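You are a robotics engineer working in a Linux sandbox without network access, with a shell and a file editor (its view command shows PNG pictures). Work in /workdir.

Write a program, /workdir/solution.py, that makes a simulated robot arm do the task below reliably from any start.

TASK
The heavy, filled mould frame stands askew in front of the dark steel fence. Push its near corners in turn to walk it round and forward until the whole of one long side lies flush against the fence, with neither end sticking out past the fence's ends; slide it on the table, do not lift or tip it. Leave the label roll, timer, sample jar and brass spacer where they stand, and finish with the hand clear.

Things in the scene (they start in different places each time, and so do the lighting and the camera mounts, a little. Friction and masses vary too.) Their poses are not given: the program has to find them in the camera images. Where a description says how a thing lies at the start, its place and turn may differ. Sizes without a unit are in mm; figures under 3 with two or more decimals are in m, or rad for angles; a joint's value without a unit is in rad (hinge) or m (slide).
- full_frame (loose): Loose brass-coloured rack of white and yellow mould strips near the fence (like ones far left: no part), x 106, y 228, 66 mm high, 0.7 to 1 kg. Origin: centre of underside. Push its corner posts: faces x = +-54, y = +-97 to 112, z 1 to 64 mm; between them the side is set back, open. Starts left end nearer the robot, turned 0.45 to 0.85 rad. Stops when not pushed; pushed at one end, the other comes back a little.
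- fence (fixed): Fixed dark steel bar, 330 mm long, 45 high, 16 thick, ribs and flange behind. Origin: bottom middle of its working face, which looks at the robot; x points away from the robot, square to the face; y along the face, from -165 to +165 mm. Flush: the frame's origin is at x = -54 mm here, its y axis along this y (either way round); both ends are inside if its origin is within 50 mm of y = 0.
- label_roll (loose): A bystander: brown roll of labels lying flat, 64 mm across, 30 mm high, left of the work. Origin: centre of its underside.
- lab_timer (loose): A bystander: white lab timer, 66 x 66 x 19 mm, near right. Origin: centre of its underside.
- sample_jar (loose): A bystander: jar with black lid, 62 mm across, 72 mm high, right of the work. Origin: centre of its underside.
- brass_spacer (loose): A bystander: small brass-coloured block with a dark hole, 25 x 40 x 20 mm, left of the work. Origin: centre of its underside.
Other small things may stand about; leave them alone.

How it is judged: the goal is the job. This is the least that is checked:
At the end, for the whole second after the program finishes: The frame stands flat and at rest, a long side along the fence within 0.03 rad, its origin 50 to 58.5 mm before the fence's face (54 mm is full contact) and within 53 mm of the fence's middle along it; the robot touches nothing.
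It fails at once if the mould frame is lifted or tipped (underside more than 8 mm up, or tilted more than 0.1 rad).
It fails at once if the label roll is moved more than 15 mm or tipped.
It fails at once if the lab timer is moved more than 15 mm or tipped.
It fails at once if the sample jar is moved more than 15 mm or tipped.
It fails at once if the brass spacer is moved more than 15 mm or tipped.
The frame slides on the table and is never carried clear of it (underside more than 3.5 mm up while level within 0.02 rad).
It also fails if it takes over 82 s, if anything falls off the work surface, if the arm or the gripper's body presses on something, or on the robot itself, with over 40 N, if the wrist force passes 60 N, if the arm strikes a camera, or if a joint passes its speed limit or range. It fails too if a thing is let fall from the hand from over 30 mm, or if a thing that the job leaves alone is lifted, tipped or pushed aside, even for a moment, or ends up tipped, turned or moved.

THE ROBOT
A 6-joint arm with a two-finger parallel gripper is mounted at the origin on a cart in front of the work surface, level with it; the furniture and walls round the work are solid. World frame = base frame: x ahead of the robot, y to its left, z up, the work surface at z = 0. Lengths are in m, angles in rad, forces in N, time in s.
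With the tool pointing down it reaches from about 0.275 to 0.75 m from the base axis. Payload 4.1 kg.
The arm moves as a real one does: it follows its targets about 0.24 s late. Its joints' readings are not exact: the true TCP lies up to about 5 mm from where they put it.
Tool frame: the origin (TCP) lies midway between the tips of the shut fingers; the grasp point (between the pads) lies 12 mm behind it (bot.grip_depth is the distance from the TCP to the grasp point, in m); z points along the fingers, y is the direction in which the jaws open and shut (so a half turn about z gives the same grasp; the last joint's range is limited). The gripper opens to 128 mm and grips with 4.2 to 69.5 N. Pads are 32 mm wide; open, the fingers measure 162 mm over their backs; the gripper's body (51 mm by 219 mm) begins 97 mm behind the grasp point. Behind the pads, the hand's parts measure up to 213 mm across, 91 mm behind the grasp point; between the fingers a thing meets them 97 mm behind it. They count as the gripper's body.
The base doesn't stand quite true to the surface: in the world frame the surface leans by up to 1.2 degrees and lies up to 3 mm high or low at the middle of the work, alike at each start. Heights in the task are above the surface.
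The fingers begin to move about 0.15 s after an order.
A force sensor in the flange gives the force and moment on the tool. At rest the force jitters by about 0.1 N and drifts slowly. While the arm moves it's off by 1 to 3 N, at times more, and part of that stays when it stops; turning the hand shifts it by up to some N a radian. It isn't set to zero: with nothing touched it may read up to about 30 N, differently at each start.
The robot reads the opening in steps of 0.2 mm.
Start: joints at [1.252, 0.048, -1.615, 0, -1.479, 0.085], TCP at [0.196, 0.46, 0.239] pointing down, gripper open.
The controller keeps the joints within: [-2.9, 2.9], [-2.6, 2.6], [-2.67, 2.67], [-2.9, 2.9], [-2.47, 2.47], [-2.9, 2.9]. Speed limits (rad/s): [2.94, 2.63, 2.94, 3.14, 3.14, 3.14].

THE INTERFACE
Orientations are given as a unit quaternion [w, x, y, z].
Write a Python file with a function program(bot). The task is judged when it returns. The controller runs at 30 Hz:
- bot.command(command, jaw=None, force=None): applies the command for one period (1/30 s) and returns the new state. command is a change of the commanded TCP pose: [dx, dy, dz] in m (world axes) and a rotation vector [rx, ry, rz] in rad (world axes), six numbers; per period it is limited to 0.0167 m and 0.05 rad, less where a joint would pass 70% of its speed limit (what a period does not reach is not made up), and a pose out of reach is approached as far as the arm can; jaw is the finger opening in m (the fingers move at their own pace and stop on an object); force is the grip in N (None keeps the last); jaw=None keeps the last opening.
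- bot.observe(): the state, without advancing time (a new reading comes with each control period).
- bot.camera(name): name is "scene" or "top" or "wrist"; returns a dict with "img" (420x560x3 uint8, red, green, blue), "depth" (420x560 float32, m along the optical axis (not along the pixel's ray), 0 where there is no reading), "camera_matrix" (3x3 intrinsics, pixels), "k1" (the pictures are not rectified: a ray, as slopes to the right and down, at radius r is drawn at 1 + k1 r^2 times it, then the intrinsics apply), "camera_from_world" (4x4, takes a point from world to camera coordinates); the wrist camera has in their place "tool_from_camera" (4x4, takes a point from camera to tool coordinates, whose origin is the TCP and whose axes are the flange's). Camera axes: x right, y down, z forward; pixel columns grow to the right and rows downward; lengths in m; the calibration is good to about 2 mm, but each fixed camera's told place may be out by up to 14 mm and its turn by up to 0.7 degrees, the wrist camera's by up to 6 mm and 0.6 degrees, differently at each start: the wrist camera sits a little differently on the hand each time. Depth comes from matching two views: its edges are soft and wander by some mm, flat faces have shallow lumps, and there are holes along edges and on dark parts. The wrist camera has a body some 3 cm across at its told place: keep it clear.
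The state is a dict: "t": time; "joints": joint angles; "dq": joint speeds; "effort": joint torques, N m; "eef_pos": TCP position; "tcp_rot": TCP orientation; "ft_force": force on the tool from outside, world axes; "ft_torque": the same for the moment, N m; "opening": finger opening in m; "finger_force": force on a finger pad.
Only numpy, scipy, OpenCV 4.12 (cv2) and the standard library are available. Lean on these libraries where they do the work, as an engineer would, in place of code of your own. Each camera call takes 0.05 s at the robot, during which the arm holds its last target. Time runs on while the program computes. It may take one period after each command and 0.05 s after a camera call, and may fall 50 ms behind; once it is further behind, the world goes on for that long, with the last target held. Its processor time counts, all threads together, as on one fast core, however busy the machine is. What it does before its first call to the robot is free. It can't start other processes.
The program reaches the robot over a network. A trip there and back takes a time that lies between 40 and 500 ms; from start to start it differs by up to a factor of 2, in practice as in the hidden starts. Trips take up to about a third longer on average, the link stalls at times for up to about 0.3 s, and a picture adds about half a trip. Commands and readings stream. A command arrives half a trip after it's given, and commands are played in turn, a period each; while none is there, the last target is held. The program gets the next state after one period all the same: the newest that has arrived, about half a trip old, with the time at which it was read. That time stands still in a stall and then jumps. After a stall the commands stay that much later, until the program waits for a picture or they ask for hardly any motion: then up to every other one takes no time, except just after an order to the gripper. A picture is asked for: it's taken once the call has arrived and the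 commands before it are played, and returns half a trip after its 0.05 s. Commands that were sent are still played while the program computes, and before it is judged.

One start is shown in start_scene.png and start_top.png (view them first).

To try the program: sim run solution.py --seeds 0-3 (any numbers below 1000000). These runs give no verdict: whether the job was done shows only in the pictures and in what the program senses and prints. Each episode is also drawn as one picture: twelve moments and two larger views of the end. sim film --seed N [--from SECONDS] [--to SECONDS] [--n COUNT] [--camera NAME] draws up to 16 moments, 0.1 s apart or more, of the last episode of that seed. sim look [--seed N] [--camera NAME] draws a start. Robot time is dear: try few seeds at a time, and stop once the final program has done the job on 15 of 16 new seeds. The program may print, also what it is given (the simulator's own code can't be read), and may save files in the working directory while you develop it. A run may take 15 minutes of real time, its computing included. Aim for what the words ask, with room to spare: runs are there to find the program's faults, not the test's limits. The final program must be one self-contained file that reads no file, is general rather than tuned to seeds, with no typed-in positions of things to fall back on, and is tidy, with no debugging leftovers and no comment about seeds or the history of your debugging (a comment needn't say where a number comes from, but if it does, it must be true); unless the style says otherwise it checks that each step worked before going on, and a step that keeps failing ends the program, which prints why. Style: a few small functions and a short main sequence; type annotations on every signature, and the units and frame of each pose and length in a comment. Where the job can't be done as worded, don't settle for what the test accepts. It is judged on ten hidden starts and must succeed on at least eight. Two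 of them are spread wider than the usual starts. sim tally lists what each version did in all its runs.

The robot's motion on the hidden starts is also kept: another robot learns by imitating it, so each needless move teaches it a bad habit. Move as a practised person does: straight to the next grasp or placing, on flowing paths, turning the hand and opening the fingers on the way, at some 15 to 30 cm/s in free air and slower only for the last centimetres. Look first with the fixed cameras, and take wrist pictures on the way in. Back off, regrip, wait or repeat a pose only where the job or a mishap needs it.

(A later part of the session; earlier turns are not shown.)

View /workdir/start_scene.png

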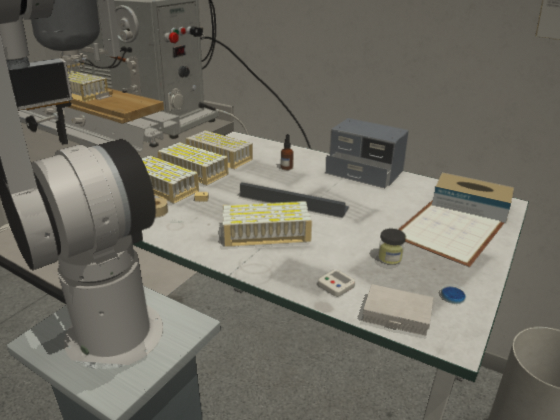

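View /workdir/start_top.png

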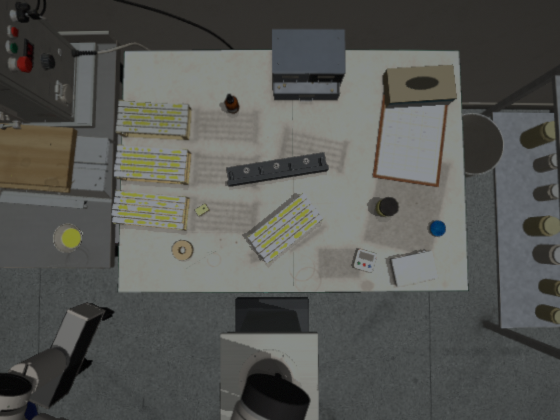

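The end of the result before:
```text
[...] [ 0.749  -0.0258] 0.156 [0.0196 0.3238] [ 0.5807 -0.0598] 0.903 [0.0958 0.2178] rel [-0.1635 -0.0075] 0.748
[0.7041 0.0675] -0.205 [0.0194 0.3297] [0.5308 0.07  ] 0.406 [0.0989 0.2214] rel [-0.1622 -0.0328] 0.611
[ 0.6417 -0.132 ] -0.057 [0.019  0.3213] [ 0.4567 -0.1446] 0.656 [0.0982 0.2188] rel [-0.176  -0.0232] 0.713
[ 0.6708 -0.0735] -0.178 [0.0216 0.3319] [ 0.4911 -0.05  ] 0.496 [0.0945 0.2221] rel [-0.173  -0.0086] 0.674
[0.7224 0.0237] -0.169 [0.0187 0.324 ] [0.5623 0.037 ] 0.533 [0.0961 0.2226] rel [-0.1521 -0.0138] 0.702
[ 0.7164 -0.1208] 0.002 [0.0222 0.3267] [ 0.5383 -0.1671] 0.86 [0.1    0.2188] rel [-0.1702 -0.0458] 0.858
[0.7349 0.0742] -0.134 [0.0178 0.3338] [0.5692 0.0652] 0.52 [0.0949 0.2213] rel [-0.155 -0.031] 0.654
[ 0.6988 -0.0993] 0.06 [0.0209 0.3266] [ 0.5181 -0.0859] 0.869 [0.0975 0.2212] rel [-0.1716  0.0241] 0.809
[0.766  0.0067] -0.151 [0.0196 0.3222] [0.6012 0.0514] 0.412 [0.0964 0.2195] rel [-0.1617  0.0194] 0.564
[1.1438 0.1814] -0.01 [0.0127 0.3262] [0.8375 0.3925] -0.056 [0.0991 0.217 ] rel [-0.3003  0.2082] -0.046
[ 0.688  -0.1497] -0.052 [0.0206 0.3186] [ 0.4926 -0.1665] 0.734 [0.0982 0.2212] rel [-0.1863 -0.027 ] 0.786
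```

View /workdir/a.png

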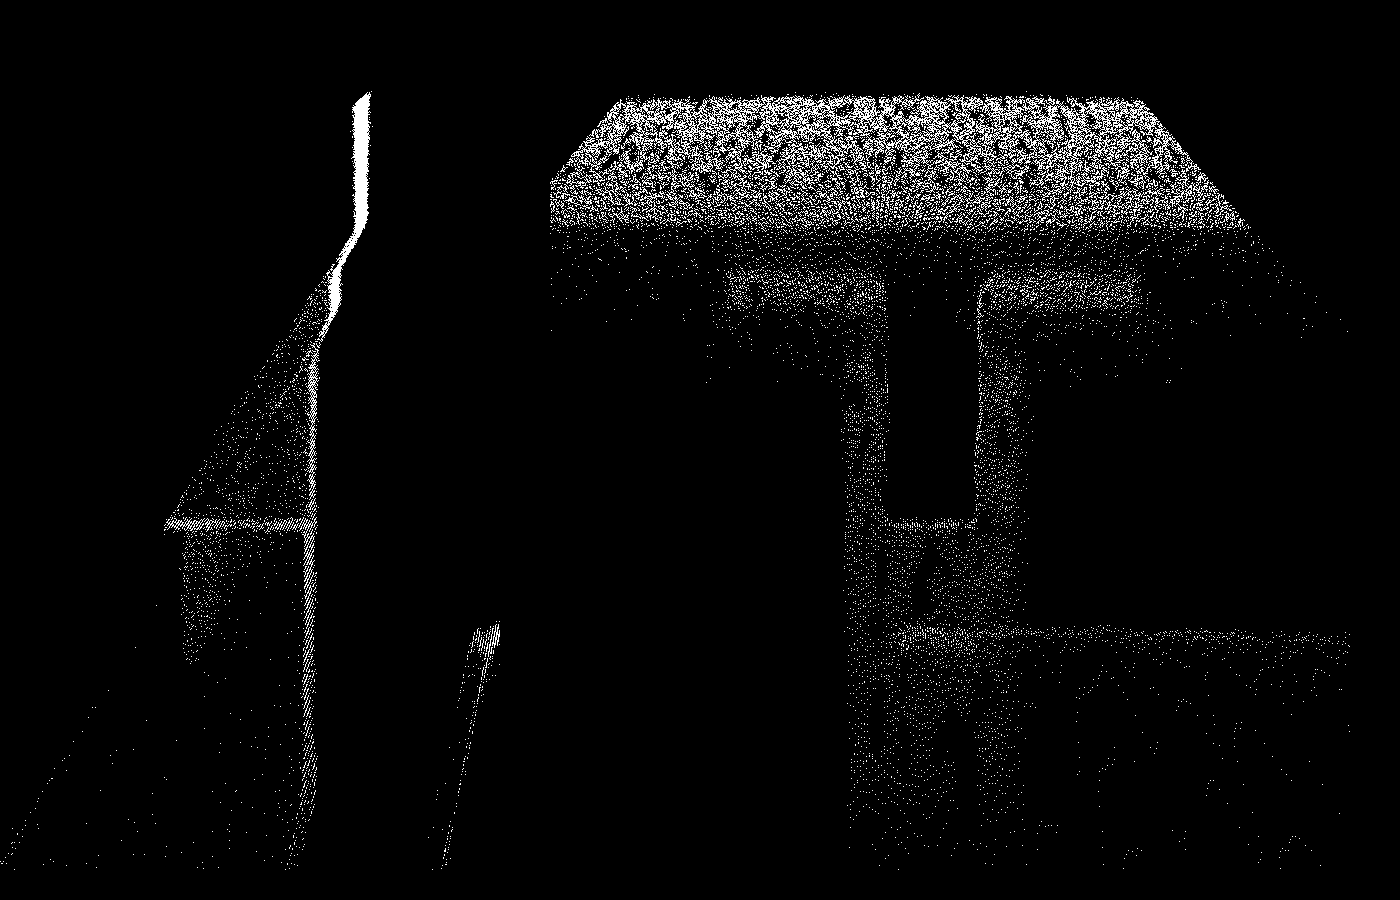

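```bash
cd /workdir; cat > solution.py <<'E'
"""Walk the mould frame up to the fence by pushing its near corner posts in turn.

The top camera finds the frame, the fence and whatever else stands about. Each stroke is
planned with a sliding model and made with the flat side of the shut fingers; a wrist
picture at its end measures frame and fence again.

Lengths are in m, angles in rad, forces in N. A flat pose is [x, y, yaw] in the world
frame, with x pointing away from the robot and y along the thing's long side. A hand pose
is the TCP's [x, y, z, yaw, lean] in the world frame. A side is +1 (left) or -1 (right).
"""
from functools import cache
from typing import Any, Iterator

import cv2
import numpy as np
from scipy import ndimage
from scipy.optimize import least_squares
from scipy.spatial.transform import Rotation

Array = np.ndarray

# The frame, in m in its own axes.
FRAME_HEIGHT = 0.066
FRAME_HALF = np.array([0.054, 0.114])
STRIPS_HALF = np.array([0.0498, 0.113])  # outline of the five strips on top
STRIP_EDGES = (0.02085 * np.arange(-2, 3)[:, None] + [-0.0081, 0.0081]).ravel()  # x
POST = np.array([0.054, 0.1045])  # middle of a post's face
POST_OUTER_Y = 0.112
FRICTION_RADIUS = 0.086  # table friction: greatest moment over greatest force

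# The fence, in m.
FENCE_LENGTH, FENCE_THICKNESS = 0.330, 0.016

# The hand, in m in the tool frame unless said otherwise.
FINGER_FACE = 0.016  # x of the fingers' pushing side
TOUCH_DISTANCE = 0.018  # from the TCP to a post that is being pushed
PUSH_HEIGHT = 0.033  # TCP above the table: below the fence's top, so nothing tips
LEAN = 0.06  # rad, tips ahead, so that they touch first

# Motion.
PERIOD = 1 / 30  # s
FREE_SPEED, PUSH_SPEED, MEET_SPEED, SEAT_SPEED = 0.28, 0.10, 0.04, 0.012  # m/s
ACCELERATION = 0.5  # m/s^2
BLOCKED_FORCE, SEATED_FORCE = 25.0, 9.0  # N, rise that ends a stroke
STEERING = np.linspace(0.0, 0.5, 6)  # rad, push directions outward of the post's normal
MAX_STROKES = 8


class StepFailed(Exception):
    """A step did not work; the message says why."""


# ---------------------------------------------------------------- geometry

def axes(yaw: float) -> Array:
    """Columns are the world directions of a flat pose's x and y."""
    return np.array([[np.cos(yaw), -np.sin(yaw)], [np.sin(yaw), np.cos(yaw)]])


def to_local(pose: Array, points: Array) -> Array:
    """World points (m) as x, y in the axes of a flat pose."""
    return (points[..., :2] - pose[:2]) @ axes(pose[2])


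def to_world(pose: Array, point: Any) -> Array:
    """A point x, y (m) in the axes of a flat pose as world x, y."""
    return pose[:2] + axes(pose[2]) @ point


def gap(frame: Array, fence: Array, side: int) -> float:
    """Distance (m) from the frame's far corner on one side to the fence's face."""
    return -to_local(fence, to_world(frame, [POST[0], side * POST_OUTER_Y]))[0]


def transformed(matrix: Array, points: Array) -> Array:
    """Points (m) taken through a 4x4 transform."""
    return points @ matrix[:3, :3].T + matrix[:3, 3]


# ---------------------------------------------------------------- seeing

@cache
def pixel_rays(intrinsics: tuple, k1: float, shape: tuple) -> Array:
    """Each pixel's ray in the camera frame, scaled to unit depth."""
    pixels = np.indices(shape, dtype=np.float32)[::-1].reshape(2, -1).T[:, None]
    slopes = cv2.undistortPoints(pixels, np.reshape(intrinsics, (3, 3)), np.array([k1, 0, 0, 0]))
    return np.dstack([slopes.reshape(*shape, 2), np.ones(shape)])


def camera_points(picture: dict) -> Array:
    """One point per pixel (m, camera frame), NaN where there is no depth."""
    depth = picture["depth"]
    rays = pixel_rays(tuple(picture["camera_matrix"].ravel()), picture["k1"], depth.shape)
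    return rays * np.where(depth > 0, depth, np.nan)[..., None]


def fit_table(points: Array) -> tuple[Array, Array]:
    """The table as z = [x, y, 1] . plane (m, world), and each point's height above it."""
    sample = points[::4, ::4]
    sample = sample[(abs(sample[..., 2]) < 0.04) & (np.hypot(sample[..., 0], sample[..., 1]) < 0.9)]
    if len(sample) < 200:
        raise StepFailed("the table is not in view")
    rows = np.c_[sample[:, :2], np.ones(len(sample))]
    plane = np.array([0.0, 0.0, np.median(sample[:, 2])])
    for band in (0.015, 0.008, 0.005):
        near = abs(sample[:, 2] - rows @ plane) < band
        plane = np.linalg.lstsq(rows[near], sample[near, 2], rcond=None)[0]
    return plane, points[..., 2] - points[..., :2] @ plane[:2] - plane[2]


def find_bars(points: Array, mask: Array, size: Any) -> Iterator[Array]:
    """Flat poses of the mask's patches that measure about `size` (width, length; m)."""
    labels, count = ndimage.label(ndimage.binary_closing(mask, np.ones((3, 3))))
    for label in np.flatnonzero(np.bincount(labels[mask], minlength=count + 1)[1:] > 100) + 1:
        patch = points[mask & (labels == label), :2]
        along = np.linalg.eigh(np.cov(patch.T))[1][:, 1]
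        yaw = np.arctan(-along[0] / along[1])
        low, high = np.percentile(patch @ axes(yaw), [0.5, 99.5], axis=0)
        if np.all(abs(high - low - size) < [0.025, 0.04]):
            yield np.r_[axes(yaw) @ (low + high) / 2, yaw]


def survey(picture: dict) -> tuple[Array, Array, Array]:
    """From a top picture: flat poses of frame and fence, other things' [x, y, height] (m, world)."""
    points = transformed(np.linalg.inv(picture["camera_from_world"]), camera_points(picture))
    _, height = fit_table(points)
    in_reach = np.hypot(points[..., 0], points[..., 1]) < 0.95
    grey = cv2.cvtColor(picture["img"], cv2.COLOR_RGB2GRAY)
    dark = grey < 0.7 * np.median(grey[in_reach & (abs(height) < 0.005)])
    fences = find_bars(points, in_reach & dark & (height > 0.026) & (height < 0.058),
                       [FENCE_THICKNESS, FENCE_LENGTH])
    frames = list(find_bars(points, in_reach & (height > 0.05) & (height < 0.08), 2 * STRIPS_HALF))
    pairs = [(frame, fence) for fence in fences for frame in frames
             if to_local(fence, frame)[0] < 0 and abs(to_local(fence, frame)[1]) < FENCE_LENGTH]
    if not pairs:
        raise StepFailed("no frame found in front of a fence")
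    frame, fence = min(pairs, key=lambda pair: np.linalg.norm(pair[0][:2] - pair[1][:2]))
    fence[:2] = to_world(fence, [-FENCE_THICKNESS / 2, 0])
    others = (ndimage.binary_opening(height > 0.011, np.ones((3, 3)))
              & (height < 0.15) & (to_local(fence, points)[..., 0] < -0.02)
              & (np.linalg.norm(to_local(frame, points), axis=-1) < 0.35)
              & np.any(abs(to_local(frame, points)) > FRAME_HALF + 0.012, axis=-1))
    return frame, fence, np.c_[points[others, :2], height[others]][::3]


def calibrate_wrist(picture: dict) -> Array:
    """tool_from_camera (4x4, m), corrected by the look of the hand's body and shut fingers."""
    mount = picture["tool_from_camera"].copy()
    seen = camera_points(picture)[::2, ::2]
    x, y, z = transformed(mount, seen).reshape(-1, 3).T
    body = (z < -0.12) & (abs(x - 0.0255) < 0.012)
    tips = (z > -0.045) & (z < -0.01) & (abs(x - FINGER_FACE) < 0.011) & (abs(y) < 0.032)
    if body.sum() < 500 or tips.sum() < 50:
        raise StepFailed("the wrist camera does not see the shut fingers")
    face = np.median(x[tips])
    middle = np.percentile(y[tips & (abs(x - face) < 0.0015)], [3, 97]).mean()
    mount[:2, 3] += [FINGER_FACE - face, -middle]
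    mount[:2] = axes(np.polyfit(y[body], x[body], 1)[0]) @ mount[:2]
    return mount


def fit_frame(points: Array, top: Array, hidden: Array, guess: Array) -> Array:
    """The frame's flat pose from the pixels of its top: by outline, then by the strips' edges."""
    solid = cv2.morphologyEx(top, cv2.MORPH_CLOSE, np.ones((21, 21)))
    contours, _ = cv2.findContours(solid, cv2.RETR_EXTERNAL, cv2.CHAIN_APPROX_NONE)
    if not contours:
        raise StepFailed("the frame is not in the wrist camera's view")
    column, row = max(contours, key=cv2.contourArea)[:, 0].T
    usable = (top > 0) & ~hidden & np.isfinite(points[..., 0])
    outline = points[row, column][usable[row, column]]
    pose = guess
    for scale in (0.01, 0.001):
        pose = least_squares(
            lambda p: np.r_[(abs(to_local(p, outline)) - STRIPS_HALF).max(1), 0.01 * (p - guess)],
            pose, loss="soft_l1", f_scale=scale, ftol=1e-4).x
    edges = points[usable & (cv2.erode(top, np.ones((3, 3))) == 0)]
    edges = edges[np.all(abs(to_local(pose, edges)) < [FRAME_HALF[0], 0.09], axis=1)]
    ends = outline[abs(to_local(pose, outline)[:, 1]) > STRIPS_HALF[1] - 0.005]
    if len(edges) < 300 or len(ends) < 30:
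        raise StepFailed("too little of the frame is in the wrist camera's view")
    edge_x = STRIP_EDGES[abs(to_local(pose, edges)[:, :1] - STRIP_EDGES).argmin(1)]
    fit = least_squares(
        lambda p: np.r_[to_local(p, edges)[:, 0] - edge_x, 0.1 * to_local(pose, p)[1]],
        pose, loss="soft_l1", f_scale=0.001, ftol=1e-4)
    if np.median(abs(fit.fun)) > 0.0012:
        raise StepFailed("what the wrist camera sees does not fit the frame")
    return fit.x


def fence_face(points: Array, height: Array, top: Array, fence: Array) -> Array:
    """Points (m, world) on the fence's working face, well away from the frame's soft edges."""
    clear = cv2.dilate(top, np.ones((25, 25))) == 0
    face = points[clear & (height > 0.008) & (height < 0.038)]
    x, y = to_local(fence, face).T
    near = (abs(x) < 0.016) & (abs(y) < FENCE_LENGTH / 2 - 0.01)
    return face[near & (abs(x - np.median(x[near])) < 0.003)] if near.any() else face[:0]


class Scene:
    """What is known of the table, the frame, the fence and the things to leave alone."""

    def __init__(self, bot: Any) -> None:
        self.bot = bot
        self.frame, self.fence, self.others = retried(lambda: survey(bot.camera("top")))
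        self.table = np.zeros(3)  # z = [x, y, 1] . table (m, world)
        self.mount: Array | None = None  # tool_from_camera, once calibrated
        self.faces: dict[int, Array] = {}  # latest points on the fence's face, by side

    def look(self, side: int) -> None:
        """Measure again from a wrist picture, taken behind the post on one side."""
        picture = self.bot.camera("wrist")
        state = self.bot.observe()
        mount = calibrate_wrist(picture) if self.mount is None else self.mount
        in_tool = transformed(mount, camera_points(picture))
        points = in_tool @ tool_rotation(state).as_matrix().T + state["eef_pos"]
        self.table, height = fit_table(points)
        hand = (in_tool[..., 0] < FINGER_FACE + 0.012) & (abs(in_tool[..., 1]) < 0.03)
        hidden = cv2.dilate(hand.astype(np.uint8), np.ones((17, 17)),
                            borderType=cv2.BORDER_CONSTANT, borderValue=1) > 0
        around = np.all(abs(to_local(self.frame, points)) < FRAME_HALF + 0.05, axis=-1)
        top = around & ~hand & (abs(height - FRAME_HEIGHT) < 0.003)
        top = cv2.medianBlur(top.astype(np.uint8), 5)
        frame = fit_frame(points, top, hidden, self.frame)
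        if self.mount is None:  # the top camera misplaces everything alike
            self.fence[:2] += frame[:2] - self.frame[:2]
            self.others[:, :2] += frame[:2] - self.frame[:2]
        self.frame, self.mount = frame, mount
        face = fence_face(points, height, top, self.fence)
        if len(face) > 150:
            self.faces[side] = face
            self.refit_fence()

    def refit_fence(self) -> None:
        """Lay the fence through the seen stretches of its face; a short one barely turns it."""
        x, y = np.vstack([to_local(self.fence, face[np.linspace(0, len(face) - 1, 150, dtype=int)])
                          for face in self.faces.values()]).T
        slope = np.cov(x, y)[0, 1] / (y.var() + 0.01 ** 2)
        origin = to_world(self.fence, [x.mean() - slope * y.mean(), 0])
        self.fence = np.r_[origin, self.fence[2] - np.arctan(slope)]

    def is_flush(self) -> bool:
        """Whether both far corners of the frame are at the fence."""
        return max(gap(self.frame, self.fence, side) for side in (1, -1)) < 0.0018


def retried(step: Any) -> Any:
    """The result of a looking step, which is tried up to three times."""
    for _ in range(2):
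        try:
            return step()
        except StepFailed:
            continue
    return step()


# ---------------------------------------------------------------- planning

def slide(frame: Array, fence: Array, side: int, steer: float, stop_gap: float) -> Array:
    """The frame's flat poses as one post is pushed until that end is `stop_gap` (m) off the fence.

    Slow sliding with an elliptical friction limit; the fingers do not slip on the post.
    """
    arm = np.array([-side * POST[1], -POST[0]])  # the post's velocity per unit turn
    mobility = np.eye(2) + np.outer(arm, arm) / FRICTION_RADIUS ** 2
    shift = np.linalg.solve(mobility, [np.cos(steer), side * np.sin(steer)])
    turn = arm @ shift / FRICTION_RADIUS ** 2
    poses = [frame]
    while (left := gap(poses[-1], fence, side) - stop_gap) > 1e-4 and len(poses) < 150:
        step = np.clip(left / 2, 0.0003, 0.004)
        poses.append(np.r_[to_world(poses[-1], step * shift), poses[-1][2] + step * turn])
    return np.array(poses)


def clearance(poses: Array, others: Array) -> float:
    """Least distance (m) of other things from the sliding frame and, if tall, from the fingers."""
    tall = (others[:, 2:] > PUSH_HEIGHT - 0.01)
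    middle, half = tall * [-0.03, 0.0], FRAME_HALF + tall * [0.03, 0.008]
    return min(np.linalg.norm(np.maximum(abs(to_local(pose, others) - middle) - half, 0), axis=1)
               .min(initial=1.0) for pose in poses[::-4])


def plan_stroke(scene: Scene, side: int, stop_gap: float) -> Array:
    """The frame's flat poses along the stroke that best centres it and spares other things."""
    def cost(steer: float) -> float:
        first = slide(scene.frame, scene.fence, side, steer, stop_gap)
        second = slide(first[-1], scene.fence, -side, STEERING[1], 0.0)
        off_centre = to_local(scene.fence, second[-1])[1]
        crowding = max(0.0, 0.025 - clearance(np.vstack([first, second]), scene.others))
        return (off_centre / 0.015) ** 2 + (crowding / 0.005) ** 2 + (steer / 0.25) ** 2

    poses = slide(scene.frame, scene.fence, side, min(STEERING, key=cost), stop_gap)
    if clearance(poses, scene.others) <= 0:
        raise StepFailed("something stands in the frame's way")
    return poses


def behind_post(frame: Array, table: Array, side: int, back: float = 0.0, up: float = 0.0) -> Array:
    """The hand pose for pushing one post, drawn `back` and `up` (m) from it."""
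    x, y = to_world(frame, [-POST[0] - TOUCH_DISTANCE - back, side * POST[1]])
    return np.array([x, y, table @ [x, y, 1] + PUSH_HEIGHT + up, frame[2], LEAN])


def curve(*controls: Array) -> Array:
    """Hand poses along the cubic Bezier curve with these four control poses."""
    u = np.linspace(0, 1, 80)[:, None]
    return np.hstack([(1 - u) ** 3, 3 * u * (1 - u) ** 2, 3 * u ** 2 * (1 - u), u ** 3]) @ controls


def drawn_back(pose: Array, back: float, up: float = 0.0) -> Array:
    """A hand pose moved `back` (m) against its pushing direction and `up` (m)."""
    return pose + np.r_[-back * axes(pose[3])[:, 0], up, 0, 0]


# ---------------------------------------------------------------- moving

def tool_rotation(state: dict) -> Rotation:
    """The tool's orientation in the world frame."""
    return Rotation.from_quat(np.roll(state["tcp_rot"], -1))


def hand_rotation(pose: Array) -> Rotation:
    """The tool's orientation in the world frame for a hand pose."""
    return Rotation.from_euler("xyz", [np.pi, -pose[4], pose[3]])


def timed(path: Array, speed: Array) -> Array:
    """The (fractional) index into `path` for each period, from rest to rest within `speed` (m/s)."""
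    length = np.maximum(np.linalg.norm(np.diff(path[:, :3], axis=0), axis=1), 1e-6)
    gain = 2 * ACCELERATION * np.r_[0, np.cumsum(length)]
    square = np.r_[0, speed[1:-1], 0] ** 2
    square = np.minimum.accumulate(square - gain) + gain
    square = np.minimum.accumulate((square + gain)[::-1])[::-1] - gain
    speed = np.sqrt(np.maximum(square, 1e-8))
    times = np.r_[0, np.cumsum(2 * length / (speed[1:] + speed[:-1]))]
    return np.interp(np.arange(PERIOD, times[-1] + PERIOD, PERIOD), times, np.arange(len(path)))


class Arm:
    """Streams hand poses to the robot, with the fingers shut."""

    def __init__(self, bot: Any) -> None:
        self.bot = bot
        state = bot.observe()
        self.rotation = tool_rotation(state)
        _, pitch, yaw = self.rotation.as_euler("xyz")
        self.pose = np.r_[state["eef_pos"], yaw, -pitch]  # the commanded hand pose

    def step(self, pose: Array) -> dict:
        """Command a hand pose for one period; returns the robot's state."""
        rotation = hand_rotation(pose)
        change = np.r_[pose[:3] - self.pose[:3], (rotation * self.rotation.inv()).as_rotvec()]
        self.pose, self.rotation = pose, rotation
        return self.bot.command(change, jaw=0.0)

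    def follow(self, path: Array, speed: Any = FREE_SPEED, limit: Any = BLOCKED_FORCE) -> None:
        """Follow hand poses at up to `speed` (m/s), or until resistance rises by `limit` (N)."""
        speed, limit = np.broadcast_to(speed, len(path)), np.broadcast_to(limit, len(path))
        resistance = []
        for index in timed(path, speed):
            pose = np.array([np.interp(index, np.arange(len(path)), column) for column in path.T])
            resistance.append(-self.step(pose)["ft_force"][:2] @ axes(pose[3])[:, 0])
            if min(resistance[-2:]) - min(resistance[-20:]) > limit[int(index)]:
                break
        self.settle()

    def settle(self) -> None:
        """Let the arm catch up with its target."""
        for _ in range(45):
            state = self.step(self.pose)
            error = np.linalg.norm(state["eef_pos"] - self.pose[:3])
            if error < 0.007 and abs(state["dq"]).max() < 0.02:
                return
        raise StepFailed(f"the hand stays {error * 1000:.0f} mm off its target")


def push_post(arm: Arm, scene: Scene, side: int) -> None:
    """Swing in behind one post and push that end of the frame to the fence, in one movement."""
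    # The fence is touched only once the wrist camera has seen where it is.
    poses = plan_stroke(scene, side, -0.002 if scene.faces else 0.014)
    stroke = np.array([behind_post(pose, scene.table, side) for pose in poses])
    seating = np.array([gap(pose, scene.fence, side) < 0.004 for pose in poses])
    across = abs(to_local(scene.frame, arm.pose)[1] - side * POST[1])
    swing = curve(arm.pose, drawn_back(arm.pose, 0.2 * across),
                  drawn_back(stroke[0], 0.2 * across + 0.01 * (not scene.faces)), stroke[0])
    closing = np.linalg.norm(swing[:, :3] - stroke[0, :3], axis=1) < 0.004
    speed = np.r_[np.where(closing, MEET_SPEED, FREE_SPEED), np.where(seating, SEAT_SPEED, PUSH_SPEED)]
    limit = np.r_[np.full(len(swing), BLOCKED_FORCE), np.where(seating, SEATED_FORCE, BLOCKED_FORCE)]
    arm.follow(np.vstack([swing, stroke]), speed, limit)
    reached = np.linalg.norm(stroke[:, :3] - arm.pose[:3], axis=1).argmin()
    scene.frame = poses[reached]


def larger_gap(scene: Scene) -> int:
    """The side on which the frame is further from the fence."""
    return max((1, -1), key=lambda side: gap(scene.frame, scene.fence, side))


def walk_frame(arm: Arm, scene: Scene) -> None:
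    """Come in behind the trailing post, then push the posts in turn until the frame is flush."""
    side = larger_gap(scene)
    ready = behind_post(scene.frame, scene.table, side, back=0.04, up=0.03)
    arm.follow(curve(arm.pose, (2 * arm.pose + ready) / 3, drawn_back(ready, 0.0, 0.1), ready))
    retried(lambda: scene.look(side))
    for _ in range(MAX_STROKES):
        side = larger_gap(scene)
        push_post(arm, scene, side)
        retried(lambda: scene.look(side))
        if scene.is_flush():
            break
    else:
        raise StepFailed(f"the frame is not flush after {MAX_STROKES} strokes")
    if abs(to_local(scene.fence, scene.frame)[1]) > FENCE_LENGTH / 2 - FRAME_HALF[1]:
        raise StepFailed("the frame is flush, but sticks out past the fence's end")


def withdraw(arm: Arm) -> None:
    """Draw the hand back from the post and up."""
    start = arm.pose
    arm.follow(curve(start, drawn_back(start, 0.03), drawn_back(start, 0.045, 0.02),
                     drawn_back(start, 0.045, 0.08)))


def program(bot: Any) -> None:
    """Look, walk the frame to the fence, take the hand away."""
    try:
        scene = Scene(bot)
        arm = Arm(bot)
        try:
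            walk_frame(arm, scene)
        finally:
            withdraw(arm)
        print("The frame lies flush against the fence.")
    except StepFailed as reason:
        print(f"Stopped: {reason}.")
E
cat > off.py <<'E'
import solution as S,pickle,glob,numpy as np,time,cv2,types
np.set_printoptions(precision=3,suppress=True,linewidth=170)
ims=[]
for f in sorted(glob.glob('data/[ct]1*.pkl')):
    p=pickle.load(open(f,'rb'))['top'];t=time.process_time()
    fr,fe,o=S.survey(p);t1=time.process_time()
    sc=types.SimpleNamespace(frame=fr,fence=fe,others=o);out=[];im=np.zeros((400,400,3),np.uint8)
    px=lambda w:np.int32(np.c_[200-S.to_local(fe,w)[:,1]*600,60-S.to_local(fe,w)[:,0]*600])
    for (u,v),h in zip(px(o),o[:,2]):cv2.circle(im,(int(u),int(v)),1,(0,0,255) if h>.023 else (0,255,255))
    cv2.line(im,(101,60),(299,60),(255,255,255))
    for k in range(6):
        side=S.larger_gap(sc);t2=time.process_time();P=S.plan_stroke(sc,side,.014 if k==0 else 0);t3=time.process_time();sc.frame=P[-1]
        if k==0:tp=t3-t2
        for q in list(P[::12])+[P[-1]]: cv2.polylines(im,[px(np.array([S.to_world(q,S.FRAME_HALF*s) for s in([1,1],[1,-1],[-1,-1],[-1,1])]))],True,(255,100+50*k,0))
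        out.append(f"{P[-1][2]-fe[2]:+.3f} c{S.clearance(P,o)*1000:.0f} g{min(S.gap(q,fe,-side) for q in P)*1000:.0f}")
        if S.Scene.is_flush(sc):break
    print(S.to_local(fe,fr),round(fr[2]-fe[2],2),len(o),'->',S.to_local(fe,sc.frame),out,round(t1-t,2),round(tp,3));ims.append(im)
cv2.imwrite('a.png',np.vstack([np.hstack(ims[i:i+5]) for i in range(0,25,5)]))
E
python3 off.py
```

View /workdir/a.png

```text
[-0.178 -0.015] 0.62 584 -> [-0.055 -0.019] ['-0.277 c13 g63', '+0.065 c76 g13', '-0.007 c79 g0'] 0.07 0.015
[-0.183 -0.013] 0.52 437 -> [-0.054  0.002] ['-0.493 c131 g81', '+0.036 c142 g7', '-0.001 c144 g-0'] 0.04 0.015
[-0.166 -0.003] 0.45 783 -> [-0.054 -0.011] ['-0.299 c14 g66', '+0.063 c45 g12', '-0.003 c59 g0'] 0.05 0.014
[-0.161  0.012] 0.75 617 -> [-0.054  0.003] ['-0.052 c12 g24', '+0.069 c76 g14', '-0.003 c84 g-0'] 0.04 0.013
[-0.187 -0.017] 0.49 223 -> [-0.054 -0.009] ['-0.603 c12 g87', '+0.106 c16 g13', '-0.010 c42 g0', '+0.001 c42 g0'] 0.04 0.015
Traceback (most recent call last):
  File "/workdir/off.py", line 12, in <module>
    side=S.larger_gap(sc);t2=time.process_time();P=S.plan_stroke(sc,side,.014 if k==0 else 0);t3=time.process_time();sc.frame=P[-1]
                                                   ~~~~~~~~~~~~~^^^^^^^^^^^^^^^^^^^^^^^^^^^^^
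  File "/workdir/solution.py", line 293, in plan_stroke
    raise StepFailed("something stands in the frame's way")
solution.StepFailed: something stands in the frame's way
```

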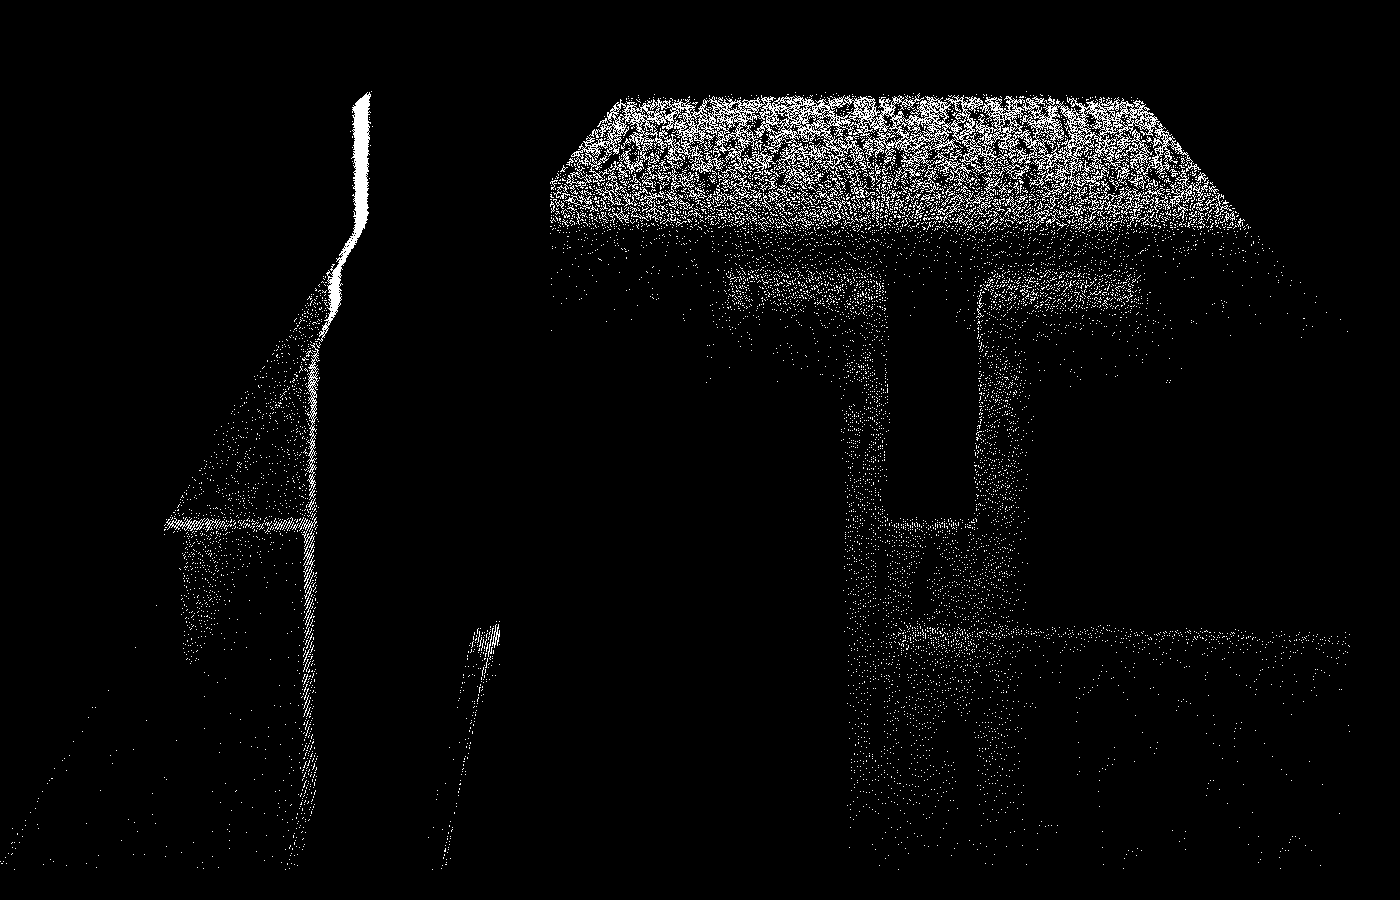

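```bash
cd /workdir; python3 - <<'E'
s=open('solution.py').read()
s=s.replace("""    others = (ndimage.binary_opening(height > 0.011, np.ones((3, 3)))
              & (height < 0.15) & (to_local(fence, points)[..., 0] < -0.02)
              & (np.linalg.norm(to_local(frame, points), axis=-1) < 0.35)
              & np.any(abs(to_local(frame, points)) > FRAME_HALF + 0.012, axis=-1))
""","""    from_frame = abs(to_local(frame, points))
    blurred_frame = ndimage.binary_dilation(np.all(from_frame < FRAME_HALF + 0.006, axis=-1), iterations=3)
    raised = (height > 0.011) & (height < 0.15) & (to_local(fence, points)[..., 0] < -0.015)
    others = ndimage.binary_opening(raised & ~blurred_frame & np.all(from_frame < 0.33, axis=-1),
                                    np.ones((3, 3)))
""")
open('solution.py','w').write(s)
E
python3 off.py
```

View /workdir/a.png

```text
[-0.178 -0.015] 0.62 875 -> [-0.054 -0.008] ['-0.344 c60 g67', '+0.058 c62 g11', '-0.003 c65 g0'] 0.06 0.016
[-0.183 -0.013] 0.52 745 -> [-0.054  0.002] ['-0.493 c130 g81', '+0.036 c143 g7', '-0.001 c144 g-0'] 0.04 0.017
[-0.166 -0.003] 0.45 1043 -> [-0.054  0.   ] ['-0.348 c32 g68', '+0.058 c32 g11', '-0.004 c51 g0'] 0.04 0.015
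[-0.161  0.012] 0.75 1010 -> [-0.054  0.003] ['-0.052 c45 g24', '+0.069 c67 g14', '-0.003 c76 g-0'] 0.04 0.015
[-0.187 -0.017] 0.49 624 -> [-0.054 -0.005] ['-0.539 c120 g87', '+0.026 c163 g5', '-0.002 c165 g0'] 0.04 0.017
[-0.169 -0.021] 0.51 621 -> [-0.054 -0.003] ['-0.397 c59 g67', '+0.052 c65 g10', '-0.001 c80 g-0'] 0.04 0.014
[-0.155 -0.021] 0.62 551 -> [-0.054 -0.011] ['-0.203 c81 g44', '+0.070 c126 g14', '-0.002 c131 g-0'] 0.04 0.013
[-0.178  0.013] 0.78 1063 -> [-0.054  0.003] ['-0.119 c85 g37', '+0.072 c117 g14', '-0.002 c121 g-0'] 0.04 0.018
[-0.16   0.009] 0.84 625 -> [-0.054  0.002] ['-0.001 c121 g14', '+0.068 c151 g14', '-0.003 c155 g0'] 0.04 0.014
[-0.154 -0.003] 0.56 701 -> [-0.054 -0.006] ['-0.177 c174 g45', '+0.069 c189 g14', '-0.003 c197 g0'] 0.04 0.013
[-0.167 -0.032] 0.8 1009 -> [-0.054 -0.001] ['-0.283 c79 g49', '+0.065 c114 g13', '-0.002 c126 g-0'] 0.04 0.016
[-0.175 -0.028] 0.52 694 -> [-0.054 -0.011] ['-0.436 c93 g73', '+0.045 c93 g9', '-0.002 c117 g0'] 0.04 0.015
[-0.172 -0.022] 0.83 949 -> [-0.054 -0.003] ['-0.222 c71 g47', '+0.069 c108 g13', '-0.002 c121 g-0'] 0.04 0.016
[-0.186  0.01 ] 0.48 759 -> [-0.054 -0.003] ['-0.408 c87 g84', '+0.049 c92 g9', '-0.002 c110 g-0'] 0.04 0.016
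[-0.167 -0.037] 0.79 819 -> [-0.054 -0.007] ['-0.286 c80 g49', '+0.065 c96 g12', '-0.002 c98 g-0'] 0.04 0.016
[-0.164 -0.009] 0.75 597 -> [-0.054 -0.007] ['-0.139 c141 g38', '+0.072 c167 g14', '-0.002 c169 g-0'] 0.04 0.014
[-0.163 -0.036] 0.61 1380 -> [-0.054 -0.014] ['-0.320 c30 g55', '+0.061 c29 g12', '-0.003 c29 g0'] 0.04 0.016
[-0.177 -0.017] 0.71 762 -> [-0.054 -0.005] ['-0.298 c48 g60', '+0.063 c51 g12', '-0.003 c66 g0'] 0.04 0.016
[-0.175 -0.003] 0.67 875 -> [-0.054 -0.005] ['-0.237 c65 g56', '+0.067 c106 g13', '-0.003 c111 g0'] 0.04 0.016
[-0.156 -0.011] 0.7 1152 -> [-0.054 -0.011] ['-0.114 c41 g33', '+0.070 c53 g14', '-0.003 c63 g0'] 0.04 0.014
[-0.172 -0.038] 0.86 384 -> [-0.054 -0.004] ['-0.295 c50 g50', '+0.062 c121 g12', '-0.003 c124 g-0'] 0.04 0.014
Traceback (most recent call last):
  File "/workdir/off.py", line 12, in <module>
    side=S.larger_gap(sc);t2=time.process_time();P=S.plan_stroke(sc,side,.014 if k==0 else 0);t3=time.process_time();sc.frame=P[-1]
                                                   ~~~~~~~~~~~~~^^^^^^^^^^^^^^^^^^^^^^^^^^^^^
  File "/workdir/solution.py", line 294, in plan_stroke
    raise StepFailed("something stands in the frame's way")
solution.StepFailed: something stands in the frame's way
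```

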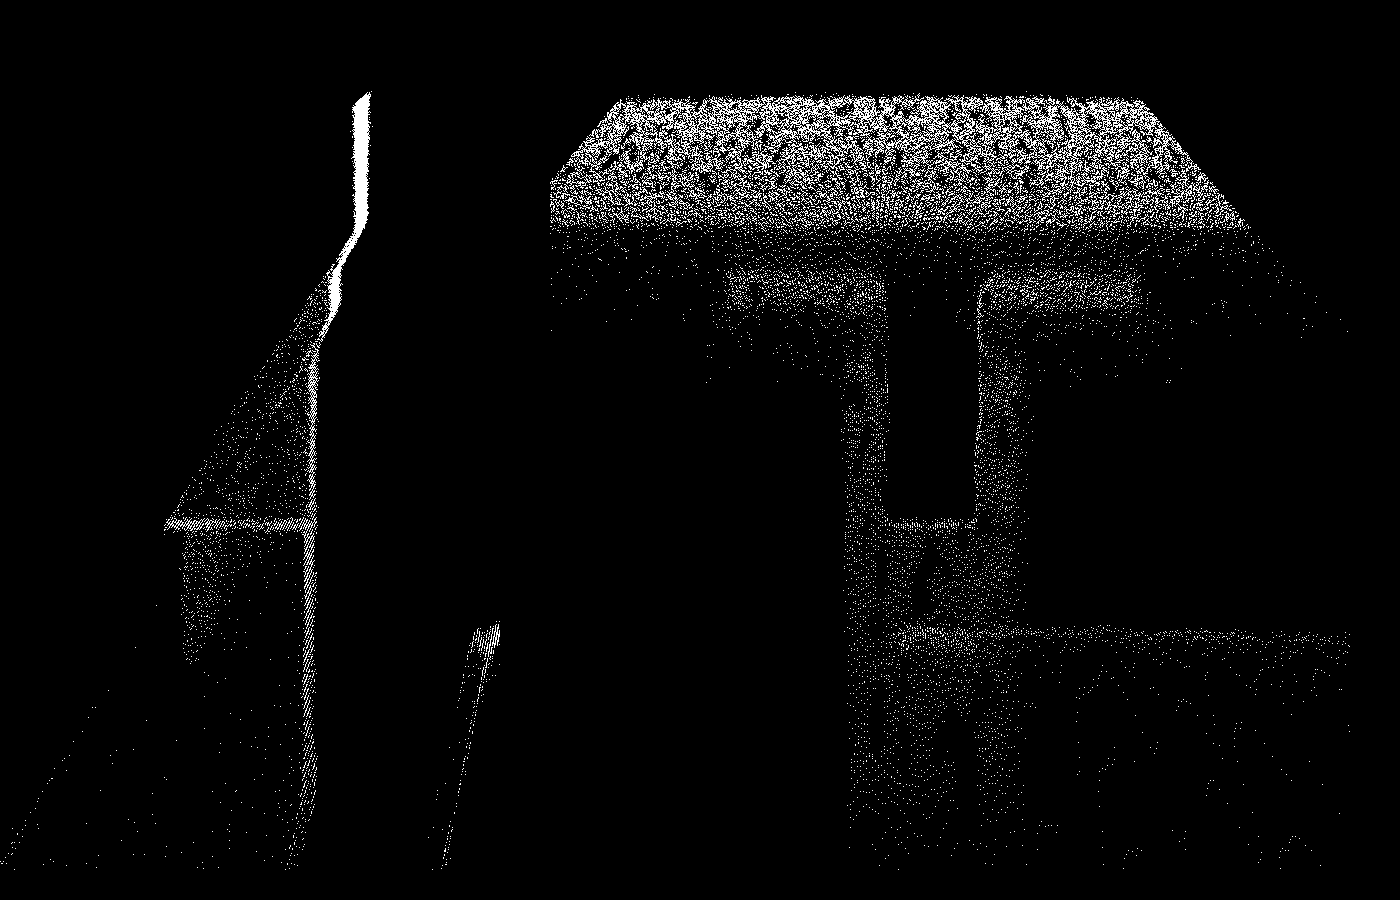

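```bash
cd /workdir; sed 's/if clearance(poses, scene.others) <= 0/if False/' solution.py > sol_off.py; sed -i 's/import solution as S/import sol_off as S/' off.py; python3 off.py | tail -5
```

View /workdir/a.png

```text
[-0.156 -0.031] 0.65 1238 -> [-0.054 -0.007] ['-0.262 c0 g45', '+0.067 c0 g13', '-0.002 c0 g-0'] 0.04 0.014
[-0.173  0.019] 0.81 562 -> [-0.054  0.008] ['-0.081 c79 g30', '+0.080 c105 g14', '-0.003 c105 g-0'] 0.04 0.015
[-0.163  0.007] 0.56 1240 -> [-0.054  0.003] ['-0.226 c44 g54', '+0.068 c89 g13', '-0.002 c96 g-0'] 0.04 0.015
[-0.171 -0.001] 0.45 990 -> [-0.054 -0.01 ] ['-0.336 c21 g72', '+0.059 c24 g11', '-0.003 c42 g-0'] 0.04 0.015
[-0.187 -0.031] 0.79 602 -> [-0.054 -0.002] ['-0.416 c0 g69', '+0.048 c50 g9', '-0.003 c53 g0'] 0.04 0.017
```

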